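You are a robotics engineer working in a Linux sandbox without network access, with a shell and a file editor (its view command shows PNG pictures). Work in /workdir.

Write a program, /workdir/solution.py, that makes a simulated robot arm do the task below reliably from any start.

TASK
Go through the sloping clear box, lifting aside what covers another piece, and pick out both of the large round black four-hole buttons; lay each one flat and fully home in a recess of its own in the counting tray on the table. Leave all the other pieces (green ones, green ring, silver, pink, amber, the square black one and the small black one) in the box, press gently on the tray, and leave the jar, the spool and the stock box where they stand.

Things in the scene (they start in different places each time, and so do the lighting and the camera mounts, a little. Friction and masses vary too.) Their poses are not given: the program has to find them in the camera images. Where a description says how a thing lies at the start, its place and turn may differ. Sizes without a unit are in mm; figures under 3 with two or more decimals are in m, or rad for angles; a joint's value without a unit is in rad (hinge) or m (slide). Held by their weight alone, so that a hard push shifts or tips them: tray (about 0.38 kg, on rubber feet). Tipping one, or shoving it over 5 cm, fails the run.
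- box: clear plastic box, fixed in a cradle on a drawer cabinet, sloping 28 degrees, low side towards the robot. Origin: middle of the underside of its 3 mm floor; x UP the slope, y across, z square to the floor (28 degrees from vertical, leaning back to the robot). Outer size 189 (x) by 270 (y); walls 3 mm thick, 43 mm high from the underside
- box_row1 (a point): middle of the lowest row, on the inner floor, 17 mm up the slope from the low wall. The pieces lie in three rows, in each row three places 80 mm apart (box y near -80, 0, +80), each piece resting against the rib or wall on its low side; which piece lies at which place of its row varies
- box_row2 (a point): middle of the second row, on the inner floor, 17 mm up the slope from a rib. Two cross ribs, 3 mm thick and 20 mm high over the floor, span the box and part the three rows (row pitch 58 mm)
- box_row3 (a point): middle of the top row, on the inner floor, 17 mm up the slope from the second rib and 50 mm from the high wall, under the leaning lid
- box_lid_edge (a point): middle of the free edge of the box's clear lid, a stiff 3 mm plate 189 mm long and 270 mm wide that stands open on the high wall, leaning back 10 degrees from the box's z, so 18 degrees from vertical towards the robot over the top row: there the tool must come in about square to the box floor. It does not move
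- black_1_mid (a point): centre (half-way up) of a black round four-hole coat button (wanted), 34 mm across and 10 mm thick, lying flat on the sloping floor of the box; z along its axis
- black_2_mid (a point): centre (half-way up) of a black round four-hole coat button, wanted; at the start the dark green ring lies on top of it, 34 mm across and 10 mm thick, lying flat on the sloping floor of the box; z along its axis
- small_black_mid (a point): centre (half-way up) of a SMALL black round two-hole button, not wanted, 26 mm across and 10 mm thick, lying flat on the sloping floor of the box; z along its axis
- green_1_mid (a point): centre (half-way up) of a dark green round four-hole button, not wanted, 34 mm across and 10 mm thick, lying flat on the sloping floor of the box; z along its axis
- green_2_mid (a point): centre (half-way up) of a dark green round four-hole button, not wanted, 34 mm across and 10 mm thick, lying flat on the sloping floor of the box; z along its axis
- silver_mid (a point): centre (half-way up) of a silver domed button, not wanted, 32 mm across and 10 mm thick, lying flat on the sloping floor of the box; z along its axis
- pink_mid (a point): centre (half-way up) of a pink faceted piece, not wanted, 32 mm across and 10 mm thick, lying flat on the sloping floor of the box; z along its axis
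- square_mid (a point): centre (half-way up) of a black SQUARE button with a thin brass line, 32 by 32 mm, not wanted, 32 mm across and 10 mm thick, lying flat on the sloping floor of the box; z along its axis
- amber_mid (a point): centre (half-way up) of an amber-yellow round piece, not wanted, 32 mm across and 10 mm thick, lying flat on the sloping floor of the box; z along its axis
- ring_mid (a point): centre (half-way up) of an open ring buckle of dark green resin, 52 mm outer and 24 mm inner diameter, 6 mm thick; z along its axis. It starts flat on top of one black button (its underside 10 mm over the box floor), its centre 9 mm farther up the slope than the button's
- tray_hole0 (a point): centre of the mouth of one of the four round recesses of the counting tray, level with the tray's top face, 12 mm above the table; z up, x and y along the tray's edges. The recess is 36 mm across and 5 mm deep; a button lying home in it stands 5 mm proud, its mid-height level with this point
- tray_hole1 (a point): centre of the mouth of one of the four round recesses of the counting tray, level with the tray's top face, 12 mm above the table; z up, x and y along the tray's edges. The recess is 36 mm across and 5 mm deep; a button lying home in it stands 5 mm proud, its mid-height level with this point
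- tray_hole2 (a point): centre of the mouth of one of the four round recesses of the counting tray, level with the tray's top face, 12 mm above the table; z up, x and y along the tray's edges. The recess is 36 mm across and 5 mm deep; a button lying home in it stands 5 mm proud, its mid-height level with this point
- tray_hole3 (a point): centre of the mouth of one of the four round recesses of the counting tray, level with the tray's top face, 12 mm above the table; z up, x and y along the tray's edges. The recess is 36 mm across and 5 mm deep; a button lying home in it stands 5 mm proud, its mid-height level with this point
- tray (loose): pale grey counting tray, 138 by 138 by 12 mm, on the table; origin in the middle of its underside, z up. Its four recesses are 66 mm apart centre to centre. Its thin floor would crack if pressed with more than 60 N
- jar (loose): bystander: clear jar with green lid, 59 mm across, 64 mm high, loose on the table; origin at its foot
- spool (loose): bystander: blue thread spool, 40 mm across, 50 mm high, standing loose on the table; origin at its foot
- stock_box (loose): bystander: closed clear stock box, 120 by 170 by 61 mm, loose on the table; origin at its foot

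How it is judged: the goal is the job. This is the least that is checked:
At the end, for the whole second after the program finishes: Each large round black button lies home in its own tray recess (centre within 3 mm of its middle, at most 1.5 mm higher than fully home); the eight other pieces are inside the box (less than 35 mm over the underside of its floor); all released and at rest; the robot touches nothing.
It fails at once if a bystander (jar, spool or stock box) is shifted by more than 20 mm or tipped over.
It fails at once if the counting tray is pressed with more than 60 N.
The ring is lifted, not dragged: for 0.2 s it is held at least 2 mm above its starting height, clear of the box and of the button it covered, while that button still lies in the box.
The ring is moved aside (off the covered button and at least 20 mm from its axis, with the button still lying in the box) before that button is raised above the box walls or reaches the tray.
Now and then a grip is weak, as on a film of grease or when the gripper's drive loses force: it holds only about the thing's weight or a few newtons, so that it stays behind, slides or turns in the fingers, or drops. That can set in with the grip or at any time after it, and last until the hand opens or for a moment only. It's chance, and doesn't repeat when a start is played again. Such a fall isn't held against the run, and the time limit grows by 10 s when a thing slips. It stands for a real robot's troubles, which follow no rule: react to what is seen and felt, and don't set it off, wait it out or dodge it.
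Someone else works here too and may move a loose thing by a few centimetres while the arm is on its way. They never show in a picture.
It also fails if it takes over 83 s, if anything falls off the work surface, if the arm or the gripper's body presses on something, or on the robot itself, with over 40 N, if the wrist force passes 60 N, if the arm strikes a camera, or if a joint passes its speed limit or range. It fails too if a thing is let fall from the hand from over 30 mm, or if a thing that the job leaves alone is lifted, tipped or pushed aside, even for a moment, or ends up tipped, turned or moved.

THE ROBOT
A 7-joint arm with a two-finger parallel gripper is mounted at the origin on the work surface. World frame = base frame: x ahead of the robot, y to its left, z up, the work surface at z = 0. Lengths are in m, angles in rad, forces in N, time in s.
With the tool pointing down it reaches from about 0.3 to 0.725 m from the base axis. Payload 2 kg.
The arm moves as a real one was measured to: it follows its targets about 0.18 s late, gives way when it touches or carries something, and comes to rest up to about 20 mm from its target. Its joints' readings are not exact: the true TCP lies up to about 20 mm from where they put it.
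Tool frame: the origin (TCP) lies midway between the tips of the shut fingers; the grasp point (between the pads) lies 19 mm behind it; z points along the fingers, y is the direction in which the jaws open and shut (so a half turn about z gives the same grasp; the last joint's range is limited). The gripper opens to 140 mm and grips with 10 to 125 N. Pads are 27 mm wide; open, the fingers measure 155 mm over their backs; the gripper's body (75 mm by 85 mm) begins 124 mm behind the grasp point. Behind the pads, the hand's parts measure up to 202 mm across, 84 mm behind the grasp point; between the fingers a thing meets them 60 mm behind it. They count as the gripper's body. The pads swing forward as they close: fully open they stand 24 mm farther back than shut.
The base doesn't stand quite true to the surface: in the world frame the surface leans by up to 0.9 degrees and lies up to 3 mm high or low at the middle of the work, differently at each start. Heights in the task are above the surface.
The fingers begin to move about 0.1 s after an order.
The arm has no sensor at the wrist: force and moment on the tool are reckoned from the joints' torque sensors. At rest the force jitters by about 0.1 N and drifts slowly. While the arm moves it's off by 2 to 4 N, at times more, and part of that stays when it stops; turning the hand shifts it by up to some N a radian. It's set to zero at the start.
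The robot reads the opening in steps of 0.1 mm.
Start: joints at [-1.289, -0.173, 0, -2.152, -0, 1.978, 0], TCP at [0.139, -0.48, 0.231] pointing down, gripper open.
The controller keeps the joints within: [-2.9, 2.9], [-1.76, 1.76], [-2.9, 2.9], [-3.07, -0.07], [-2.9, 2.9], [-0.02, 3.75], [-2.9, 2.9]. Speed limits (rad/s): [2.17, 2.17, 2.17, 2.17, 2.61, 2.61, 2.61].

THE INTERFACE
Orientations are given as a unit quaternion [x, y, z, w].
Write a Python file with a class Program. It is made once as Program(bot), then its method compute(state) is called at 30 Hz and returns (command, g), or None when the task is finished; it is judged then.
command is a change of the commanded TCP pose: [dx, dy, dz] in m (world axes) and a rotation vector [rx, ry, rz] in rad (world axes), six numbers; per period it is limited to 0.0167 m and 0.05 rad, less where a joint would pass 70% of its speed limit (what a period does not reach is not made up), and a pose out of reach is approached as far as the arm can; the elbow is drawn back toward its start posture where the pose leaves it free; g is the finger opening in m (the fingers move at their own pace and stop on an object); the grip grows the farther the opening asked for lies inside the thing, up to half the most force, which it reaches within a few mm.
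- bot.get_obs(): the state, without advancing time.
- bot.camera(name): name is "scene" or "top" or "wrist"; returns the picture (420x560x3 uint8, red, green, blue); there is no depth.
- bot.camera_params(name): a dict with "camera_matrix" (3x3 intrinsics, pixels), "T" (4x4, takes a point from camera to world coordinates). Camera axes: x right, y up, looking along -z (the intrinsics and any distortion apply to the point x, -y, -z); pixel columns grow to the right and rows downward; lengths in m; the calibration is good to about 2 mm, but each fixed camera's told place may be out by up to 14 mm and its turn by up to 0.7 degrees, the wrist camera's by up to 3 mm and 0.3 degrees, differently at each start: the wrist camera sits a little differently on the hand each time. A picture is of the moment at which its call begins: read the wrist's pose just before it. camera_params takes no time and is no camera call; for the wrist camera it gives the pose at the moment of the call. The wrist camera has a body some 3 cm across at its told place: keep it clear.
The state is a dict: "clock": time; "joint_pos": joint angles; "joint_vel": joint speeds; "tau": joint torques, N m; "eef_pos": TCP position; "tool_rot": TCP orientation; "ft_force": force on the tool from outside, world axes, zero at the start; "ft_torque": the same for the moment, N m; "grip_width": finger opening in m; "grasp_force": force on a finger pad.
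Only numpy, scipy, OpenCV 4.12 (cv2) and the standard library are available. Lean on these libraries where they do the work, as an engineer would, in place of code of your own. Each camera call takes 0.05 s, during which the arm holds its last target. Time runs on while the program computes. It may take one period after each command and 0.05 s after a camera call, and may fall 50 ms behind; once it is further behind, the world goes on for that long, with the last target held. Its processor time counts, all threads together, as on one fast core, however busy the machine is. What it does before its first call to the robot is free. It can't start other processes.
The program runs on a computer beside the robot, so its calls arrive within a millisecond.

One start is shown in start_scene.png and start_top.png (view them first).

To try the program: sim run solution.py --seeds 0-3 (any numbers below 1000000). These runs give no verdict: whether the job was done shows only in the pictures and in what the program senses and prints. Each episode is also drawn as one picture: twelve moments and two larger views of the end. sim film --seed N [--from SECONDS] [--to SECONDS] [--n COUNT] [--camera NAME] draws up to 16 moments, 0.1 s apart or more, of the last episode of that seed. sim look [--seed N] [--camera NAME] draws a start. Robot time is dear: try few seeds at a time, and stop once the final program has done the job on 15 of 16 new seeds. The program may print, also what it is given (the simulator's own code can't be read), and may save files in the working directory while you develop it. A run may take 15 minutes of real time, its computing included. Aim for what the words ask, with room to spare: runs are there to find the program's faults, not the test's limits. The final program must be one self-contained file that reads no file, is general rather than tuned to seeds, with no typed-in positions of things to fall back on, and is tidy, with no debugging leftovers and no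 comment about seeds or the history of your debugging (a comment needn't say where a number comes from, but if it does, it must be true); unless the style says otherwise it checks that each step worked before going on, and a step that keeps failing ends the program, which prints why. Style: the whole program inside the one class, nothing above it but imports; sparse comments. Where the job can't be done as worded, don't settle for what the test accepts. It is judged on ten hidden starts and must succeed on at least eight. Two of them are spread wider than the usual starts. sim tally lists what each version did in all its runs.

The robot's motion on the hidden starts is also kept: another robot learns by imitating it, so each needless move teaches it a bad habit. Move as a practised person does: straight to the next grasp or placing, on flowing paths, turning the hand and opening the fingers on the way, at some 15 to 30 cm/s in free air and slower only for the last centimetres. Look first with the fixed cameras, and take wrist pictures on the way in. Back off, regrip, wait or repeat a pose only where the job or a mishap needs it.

View /workdir/start_scene.png

View /workdir/start_top.png

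```bash
cd /workdir; ls -la; sim --help; sim run --help; sim look --help; sim film --help; nproc; python3 -c "import cv2, scipy, matplotlib; print(cv2.__version__)"
```

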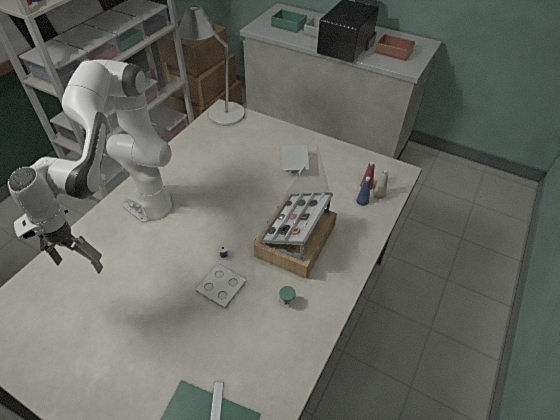

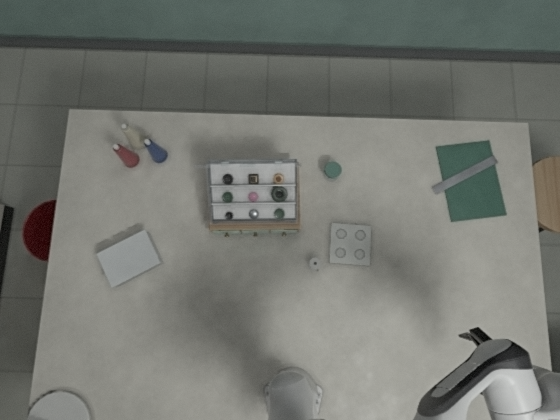

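```text
total 604
drwxr-xr-x  3 agent agent   4096 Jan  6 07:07 .
drwxr-xr-x 23 root  root    4096 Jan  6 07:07 ..
drwxr-xr-x  2 agent agent   4096 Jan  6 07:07 pics
-rw-r--r--  1 agent agent 336039 Jan  1  1970 start_scene.png
-rw-r--r--  1 agent agent 264962 Jan  1  1970 start_top.png
usage: sim [-h] {run,look,film,tally} ...

positional arguments:
  {run,look,film,tally}

options:
  -h, --help            show this help message and exit
usage: sim run [-h] [--seeds SEEDS] [--film] program

positional arguments:
  program

options:
  -h, --help     show this help message and exit
  --seeds SEEDS
  --film
usage: sim look [-h] [--seed SEED] [--camera CAMERA]

options:
  -h, --help       show this help message and exit
  --seed SEED
  --camera CAMERA
usage: sim film [-h] [--seed SEED] [--from START] [--to STOP] [--n N]
                [--camera CAMERA]

options:
  -h, --help       show this help message and exit
  --seed SEED
  --from START
  --to STOP
  --n N
  --camera CAMERA
4
Traceback (most recent call last):
  File "<string>", line 1, in <module>
    import cv2, scipy, matplotlib; print(cv2.__version__)
    ^^^^^^^^^^^^^^^^^^^^^^^^^^^^^
ModuleNotFoundError: No module named 'matplotlib'
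```

```bash
cd /workdir; for s in 0 1 2 3 4 5; do sim look --seed $s --camera top; done; sim look --seed 0 --camera wrist; sim look --seed 0; ls -la pics; python3 -c "import cv2, scipy,numpy,sys; print(cv2.__version__, scipy.__version__, numpy.__version__, sys.version)"
```

```bash
cd /workdir; python3 -c "
import cv2
a=cv2.imread('start_top.png')[130:300,180:400]
b=cv2.imread('start_scene.png')[150:320,170:390]
import numpy as np
cv2.imwrite('/tmp/z.png',cv2.resize(np.vstack([a,b]),None,fx=4.5,fy=4.5,interpolation=cv2.INTER_CUBIC))"
```

View /tmp/z.png

```text
picture: /workdir/pics/look_1.png
picture: /workdir/pics/look_2.png
picture: /workdir/pics/look_3.png
picture: /workdir/pics/look_4.png
picture: /workdir/pics/look_5.png
picture: /workdir/pics/look_6.png
picture: /workdir/pics/look_7.png
picture: /workdir/pics/look_8.png
total 2208
drwxr-xr-x 2 agent agent   4096 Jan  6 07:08 .
drwxr-xr-x 3 agent agent   4096 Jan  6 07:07 ..
-rw-r--r-- 1 agent agent 262466 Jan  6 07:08 look_1.png
-rw-r--r-- 1 agent agent 269201 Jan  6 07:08 look_2.png
-rw-r--r-- 1 agent agent 267903 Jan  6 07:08 look_3.png
-rw-r--r-- 1 agent agent 266367 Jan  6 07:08 look_4.png
-rw-r--r-- 1 agent agent 266390 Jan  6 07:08 look_5.png
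-rw-r--r-- 1 agent agent 272432 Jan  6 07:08 look_6.png
-rw-r--r-- 1 agent agent 290652 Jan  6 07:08 look_7.png
-rw-r--r-- 1 agent agent 339059 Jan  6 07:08 look_8.png
4.12.0 1.16.1 2.3.5 3.13.15 (main, Aug  5 2026, 12:25:43) [GCC 15.3.0]
```

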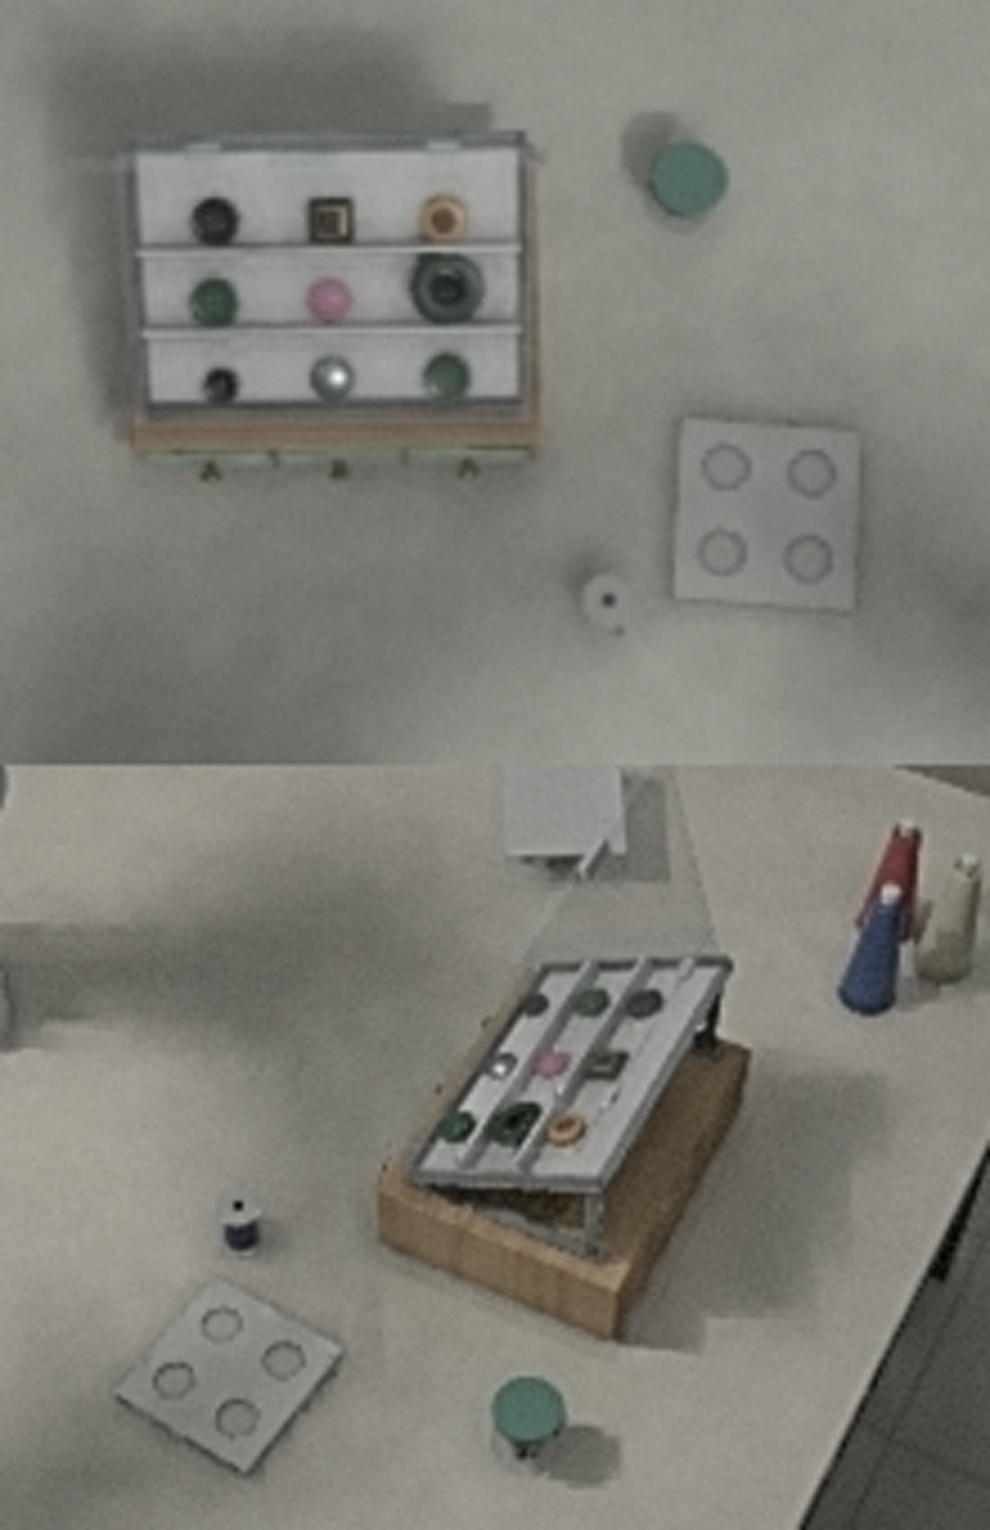

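```bash
cd /workdir; python3 -c "
import cv2, numpy as np
I=[cv2.imread(f'pics/look_{i}.png') for i in range(1,9)]
print([i.shape for i in I])
cv2.imwrite('/tmp/z.png',np.vstack([np.hstack(I[0:3]),np.hstack(I[3:6]),np.hstack(I[6:8]+[I[0]*0])]))
C=[cv2.resize(i[120:320,150:430],None,fx=2.3,fy=2.3,interpolation=cv2.INTER_CUBIC) for i in I[:6]]
cv2.imwrite('/tmp/z2.png',np.vstack([np.hstack(C[0:3]),np.hstack(C[3:6])]))"
```

View /tmp/z.png

View /tmp/z2.png

```text
[(420, 560, 3), (420, 560, 3), (420, 560, 3), (420, 560, 3), (420, 560, 3), (420, 560, 3), (420, 560, 3), (420, 560, 3)]
```

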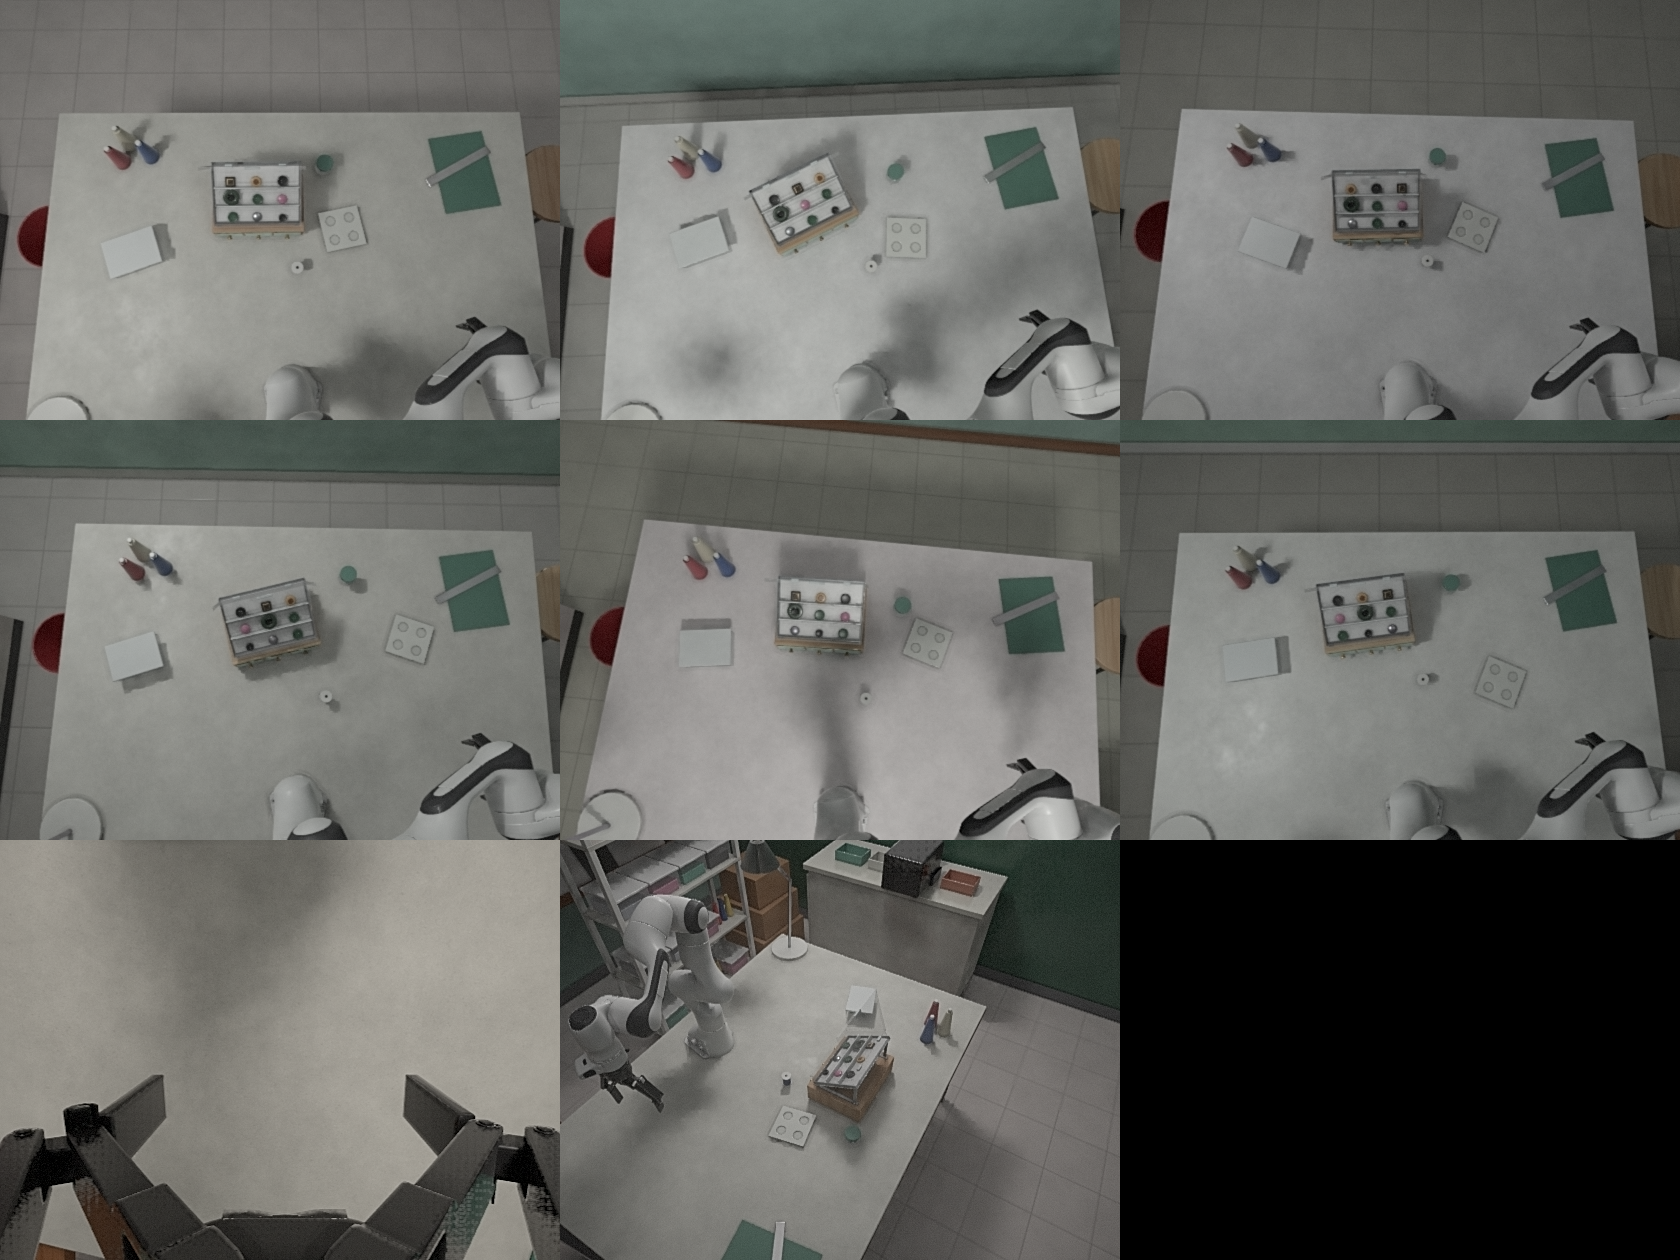

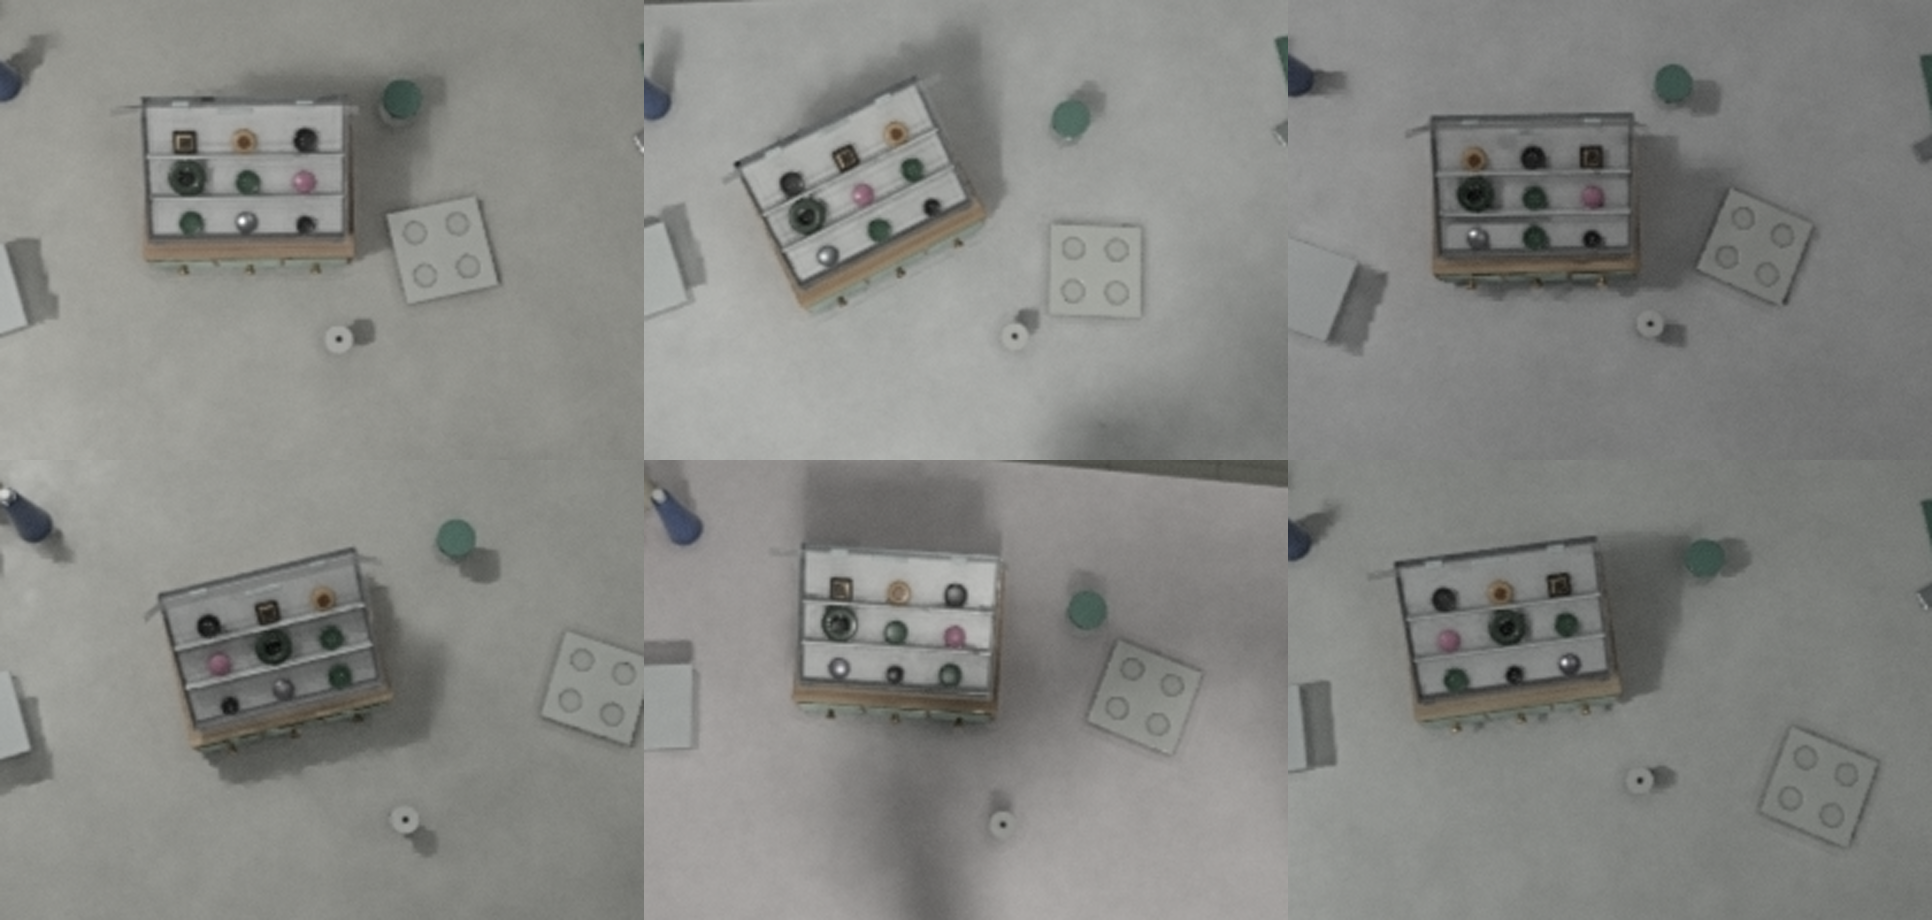

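```bash
mkdir -p /workdir/dev/d0; cd /workdir; cat > dev/grab.py <<'E'
import numpy as np, pickle, os, time
class Program:
    def __init__(s,bot):
        s.bot=bot
    def compute(s,st):
        d={'st':st}
        for c in ('top','scene','wrist'):
            d[c]=(s.bot.camera_params(c),s.bot.camera(c))
        n=len(os.listdir('/workdir/dev/d0'))
        pickle.dump(d,open(f'/workdir/dev/d0/{n}.pkl','wb'))
        if n==0:
            np.set_printoptions(precision=4,suppress=True)
            print(st)
            for c in ('top','scene','wrist'): print(c,d[c][0])
        return None
E
time sim run dev/grab.py --seeds 0-0; ls dev/d0 pics
```

```text
seed 0: ran (1.45 s)
  peaks (forces smoothed over 0.04 s; joint_speed as a share of its limit): {'wrist_N': 0.07, 'joint_speed': 0.0}
  printed:
    {'clock': 0.0, 'joint_pos': array([-1.289 , -0.1676,  0.    , -2.1511,  0.    ,  1.9785,  0.    ]), 'joint_vel': array([-0.0035, -0.0017, -0.0032, -0.0007,  0.0016,  0.0061,  0.0004]), 'tau': array([ -0.0605, -26.2648,  -0.2656,  24.3106,   0.6535,   2.6542,
            -0.0272]), 'eef_pos': array([ 0.139 , -0.48  ,  0.2286]), 'tool_rot': array([ 0.7994, -0.6008, -0.002 , -0.0015]), 'ft_force': array([0., 0., 0.]), 'ft_torque': array([-0.0014, -0.0009, -0.0021]), 'grasp_force': 0.0, 'grip_width': 0.139932}
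    top {'camera_matrix': array([[394.8986,   0.    , 278.2668],
           [  0.    , 394.8986, 207.3863],
           [  0.    ,   0.    ,   1.    ]]), 'T': array([[-0.013 ,  0.9823, -0.187 ,  0.3389],
           [-0.9999, -0.0141, -0.0047,  0.037 ],
           [-0.0072,  0.1869,  0.9823,  1.3684],
           [ 0.    ,  0.    ,  0.    ,  1.    ]])}
    scene {'camera_matrix': array([[416.6943,   0.    , 269.5043],
           [  0.    , 416.6943, 208.3793],
           [  0.    ,   0.    ,   1.    ]]), 'T': array([[ 0.8642, -0.3754,  0.335 ,  1.0434],
           [ 0.5031,  0.6401, -0.5807, -0.8229],
           [ 0.0036,  0.6704,  0.742 ,  1.3803],
           [ 0.    ,  0.    ,  0.    ,  1.    ]])}
    wrist {'camera_matrix': array([[353.7519,   0.    , 285.9057],
           [  0.    , 353.7519, 210.645 ],
           [  0.    ,   0.    ,   1.    ]]), 'T': array([[ 0.9607, -0.2722, -0.0549,  0.1233],
           [ 0.2777,  0.943 ,  0.1836, -0.418 ],
           [ 0.0018, -0.1917,  0.9815,  0.4537],
           [ 0.    ,  0.    ,  0.    ,  1.    ]])}
1 run
dev/d0:
0.pkl

pics:
look_1.png
look_2.png
look_3.png
look_4.png
look_5.png
look_6.png
look_7.png
look_8.png

real	0m6.014s
user	0m0.049s
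sys	0m0.009s
```

```bash
cd /workdir; sim run dev/grab.py --seeds 1-23 | grep -v peaks | tr '\n' ' '; cat > dev/a.py <<'E'
import pickle,numpy as np,cv2
from scipy.spatial.transform import Rotation as R
np.set_printoptions(precision=4,suppress=True,linewidth=160)
C=[]
for i in range(24):
    d=pickle.load(open(f'dev/d0/{i}.pkl','rb')); st=d['st']
    H=np.eye(4);H[:3,:3]=R.from_quat(st['tool_rot']).as_matrix();H[:3,3]=st['eef_pos']
    X=np.linalg.inv(H)@d['wrist'][0]['T']
    if i<2: print(H,X,d['wrist'][0].keys())
    print(i,X[:3,3],R.from_matrix(X[:3,:3]).as_euler('xyz',degrees=True),d['wrist'][0]['camera_matrix'][[0,0,1],[0,2,2]],d['top'][0]['T'][:3,3],d['top'][0]['camera_matrix'][0,0],d['scene'][0]['T'][:3,3])
    C.append(d['top'][1][100:330,130:450,::-1])
cv2.imwrite('/tmp/z.png',np.vstack([np.hstack(C[i:i+6]) for i in range(0,24,6)]))
E
python3 dev/a.py
```

View /tmp/z.png

```text
seed 1: ran (1.45 s) seed 2: ran (1.45 s) seed 3: ran (1.45 s) seed 4: ran (1.45 s) seed 5: ran (1.45 s) seed 6: ran (1.45 s) seed 7: ran (1.45 s) seed 8: ran (1.45 s) seed 9: ran (1.45 s) seed 10: ran (1.45 s) seed 11: ran (1.45 s) seed 12: ran (1.45 s) seed 13: ran (1.45 s) seed 14: ran (1.45 s) seed 15: ran (1.45 s) seed 16: ran (1.45 s) seed 17: ran (1.45 s) seed 18: ran (1.45 s) seed 19: ran (1.45 s) seed 20: ran (1.45 s) seed 21: ran (1.45 s) seed 22: ran (1.45 s) seed 23: ran (1.45 s) 23 run [[ 0.2781 -0.9606 -0.0014  0.139 ]
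 [-0.9605 -0.2781  0.0048 -0.48  ]
 [-0.0049  0.     -1.      0.2286]
 [ 0.      0.      0.      1.    ]] [[ 0.0004 -0.9805 -0.1965 -0.065 ]
 [-1.     -0.0008  0.0017 -0.0022]
 [-0.0018  0.1965 -0.9805 -0.2248]
 [ 0.      0.      0.      1.    ]] dict_keys(['camera_matrix', 'T'])
0 [-0.065  -0.0022 -0.2248] [168.6658   0.104  -89.975 ] [353.7519 285.9057 210.645 ] [0.3389 0.037  1.3684] 394.898574700331 [ 1.0434 -0.8229  1.3803]
[[ 0.2781 -0.9606 -0.0014  0.139 ]
 [-0.9605 -0.2781  0.0047 -0.48  ]
 [-0.0049 -0.     -1.      0.2286]
 [ 0.      0.      0.      1.    ]] [[ 0.0004 -0.9805 -0.1965 -0.065 ]
 [-1.     -0.0008  0.0017 -0.0022]
 [-0.0018  0.1965 -0.9805 -0.2248]
 [ 0.      0.      0.      1.    ]] dict_keys(['camera_matrix', 'T'])
1 [-0.065  -0.0022 -0.2248] [168.666    0.1038 -89.975 ] [353.7519 285.9057 210.645 ] [0.321  0.0528 1.3884] 394.898574700331 [ 1.0413 -0.8182  1.3662]
2 [-0.065  -0.0022 -0.2248] [168.6662   0.1041 -89.9745] [353.7519 285.9057 210.645 ] [0.3259 0.0606 1.3937] 394.898574700331 [ 1.0562 -0.8129  1.3547]
3 [-0.065  -0.0022 -0.2248] [168.6661   0.1039 -89.9745] [353.7519 285.9057 210.645 ] [0.326  0.0514 1.3853] 394.898574700331 [ 1.0704 -0.7861  1.3719]
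4 [-0.065  -0.0022 -0.2248] [168.666    0.1039 -89.9748] [353.7519 285.9057 210.645 ] [0.3283 0.0632 1.3831] 394.898574700331 [ 1.0659 -0.8293  1.3332]
5 [-0.065  -0.0022 -0.2248] [168.6657   0.1039 -89.9745] [353.7519 285.9057 210.645 ] [0.3256 0.0536 1.3696] 394.898574700331 [ 1.0536 -0.836   1.3552]
6 [-0.065  -0.0022 -0.2248] [168.6656   0.1039 -89.9749] [353.7519 285.9057 210.645 ] [0.2963 0.0317 1.3661] 394.898574700331 [ 1.0257 -0.8382  1.335 ]
7 [-0.065  -0.0022 -0.2248] [168.6663   0.1041 -89.9749] [353.7519 285.9057 210.645 ] [0.3637 0.0437 1.3829] 394.898574700331 [ 1.0613 -0.814   1.3711]
8 [-0.065  -0.0022 -0.2248] [168.6664   0.1038 -89.9752] [353.7519 285.9057 210.645 ] [0.3543 0.0658 1.3838] 394.898574700331 [ 1.0879 -0.8056  1.3383]
9 [-0.065  -0.0022 -0.2248] [168.6666   0.1042 -89.9744] [353.7519 285.9057 210.645 ] [0.3448 0.0706 1.3903] 394.898574700331 [ 1.0593 -0.7927  1.3526]
10 [-0.065  -0.0022 -0.2248] [168.6658   0.1039 -89.9747] [353.7519 285.9057 210.645 ] [0.3669 0.037  1.3957] 394.898574700331 [ 1.06   -0.8069  1.3585]
11 [-0.065  -0.0022 -0.2248] [168.6659   0.1038 -89.9748] [353.7519 285.9057 210.645 ] [0.3098 0.058  1.3903] 394.898574700331 [ 1.0283 -0.786   1.3683]
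12 [-0.065  -0.0022 -0.2248] [168.666    0.1038 -89.9751] [353.7519 285.9057 210.645 ] [0.3171 0.0769 1.3733] 394.898574700331 [ 1.0345 -0.789   1.3853]
13 [-0.065  -0.0022 -0.2248] [168.6661   0.104  -89.9747] [353.7519 285.9057 210.645 ] [0.3616 0.0536 1.3955] 394.898574700331 [ 1.0753 -0.8097  1.3621]
14 [-0.065  -0.0022 -0.2248] [168.666    0.1035 -89.9755] [353.7519 285.9057 210.645 ] [0.3357 0.0738 1.3806] 394.898574700331 [ 1.0501 -0.8075  1.3679]
15 [-0.065  -0.0022 -0.2248] [168.6662   0.104  -89.9751] [353.7519 285.9057 210.645 ] [0.3234 0.0464 1.3887] 394.898574700331 [ 1.0387 -0.8501  1.3365]
16 [-0.065  -0.0022 -0.2248] [168.6658   0.1039 -89.9748] [353.7519 285.9057 210.645 ] [0.3235 0.0452 1.3904] 394.898574700331 [ 1.0728 -0.7999  1.3529]
17 [-0.065  -0.0022 -0.2248] [168.6665   0.1039 -89.975 ] [353.7519 285.9057 210.645 ] [0.3442 0.058  1.3729] 394.898574700331 [ 1.0554 -0.8338  1.36  ]
18 [-0.065  -0.0022 -0.2248] [168.6659   0.1041 -89.9748] [353.7519 285.9057 210.645 ] [0.321  0.0379 1.3789] 394.898574700331 [ 1.0393 -0.8081  1.3488]
19 [-0.065  -0.0022 -0.2248] [168.666    0.104  -89.9751] [353.7519 285.9057 210.645 ] [0.3411 0.0459 1.3775] 394.898574700331 [ 1.0586 -0.8192  1.3533]
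20 [-0.065  -0.0022 -0.2248] [168.6659   0.104  -89.9746] [353.7519 285.9057 210.645 ] [0.3355 0.089  1.3944] 394.898574700331 [ 1.0409 -0.8113  1.3978]
21 [-0.065  -0.0022 -0.2248] [168.666    0.1039 -89.9748] [353.7519 285.9057 210.645 ] [0.3654 0.0857 1.384 ] 394.898574700331 [ 1.0602 -0.8215  1.3879]
22 [-0.065  -0.0022 -0.2248] [168.6657   0.104  -89.9747] [353.7519 285.9057 210.645 ] [0.3227 0.0496 1.3634] 394.898574700331 [ 1.0595 -0.7818  1.3697]
23 [-0.065  -0.0022 -0.2248] [168.666    0.1039 -89.9749] [353.7519 285.9057 210.645 ] [0.3295 0.0685 1.3978] 394.898574700331 [ 1.0376 -0.792   1.3687]
```

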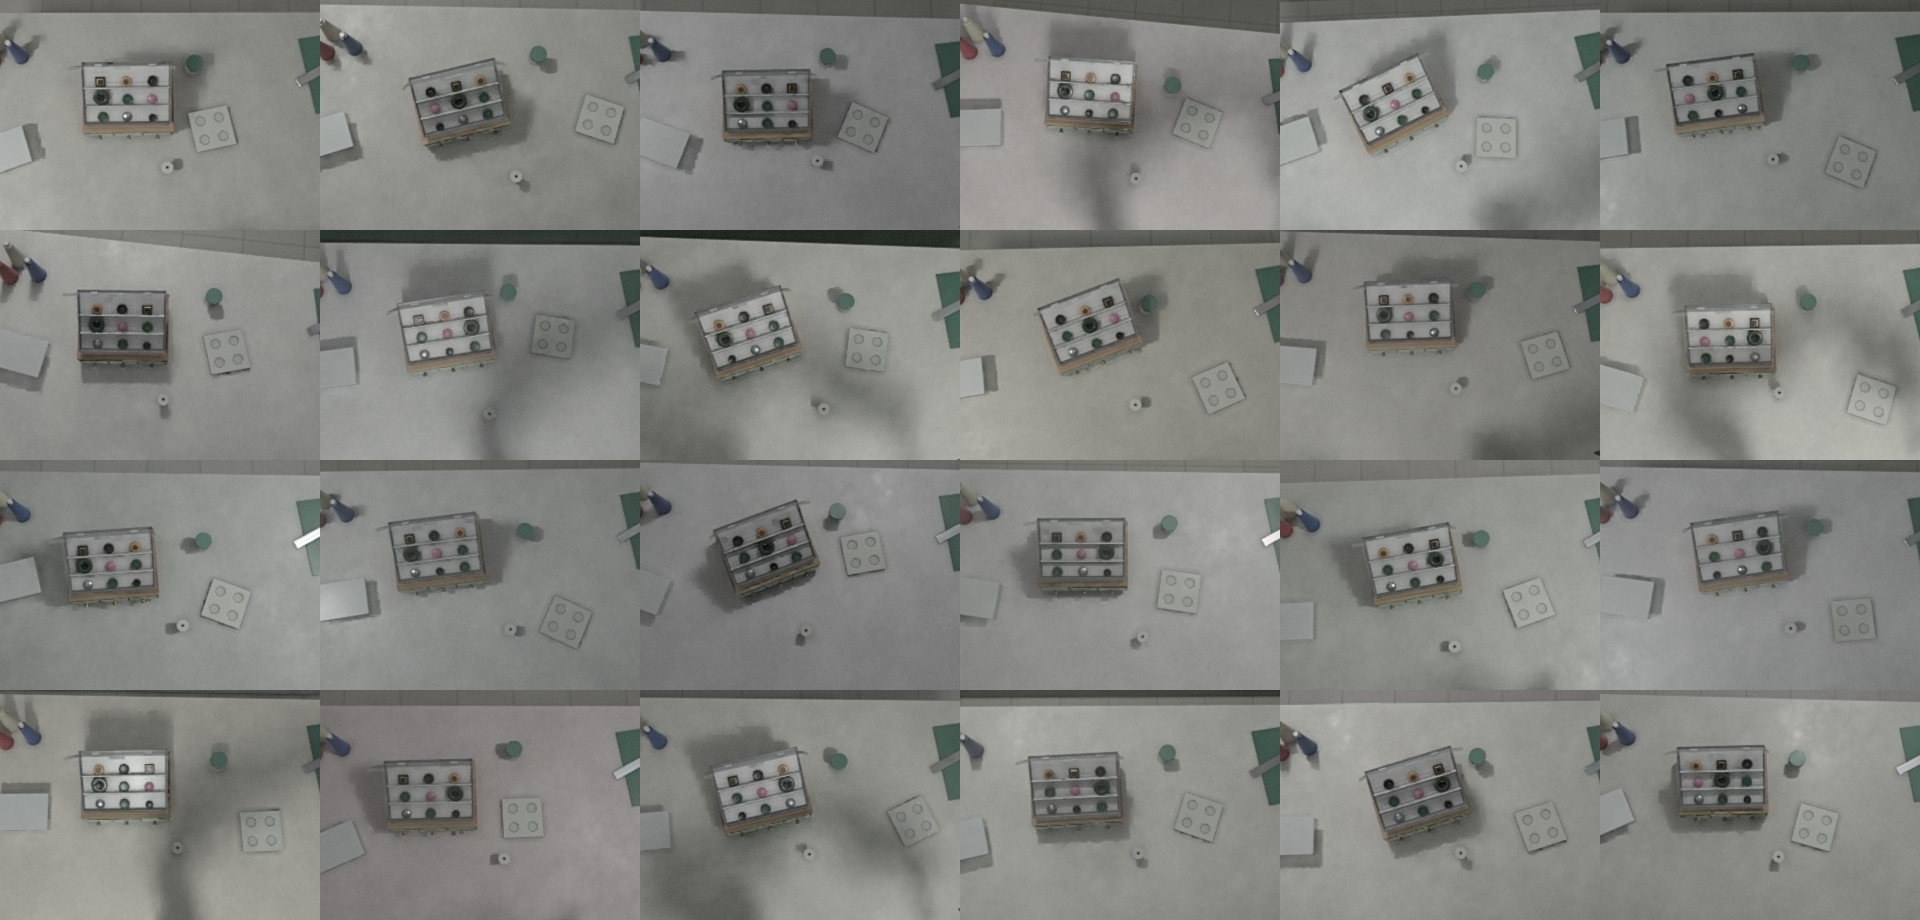

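```bash
cd /workdir; cat > dev/a.py <<'E'
import pickle,numpy as np,cv2
C=[];D=[];W=[]
for i in (7,18,14,6,20,19):
    d=pickle.load(open(f'dev/d0/{i}.pkl','rb'))
    C.append(cv2.resize(d['top'][1][135:285,185:400,::-1],None,fx=3,fy=3,interpolation=cv2.INTER_CUBIC))
    D.append(cv2.resize(d['scene'][1][170:320,165:380,::-1],None,fx=3,fy=3,interpolation=cv2.INTER_CUBIC))
    W.append(d['wrist'][1][200:,:,::-1])
cv2.imwrite('/tmp/z.png',np.vstack([np.hstack(C[:3]),np.hstack(D[:3]),np.hstack(C[3:]),np.hstack(D[3:])]))
cv2.imwrite('/tmp/z2.png',np.vstack([np.hstack(W[:3]),np.hstack(W[3:])]))
E
python3 dev/a.py
```

View /tmp/z.png

View /tmp/z2.png

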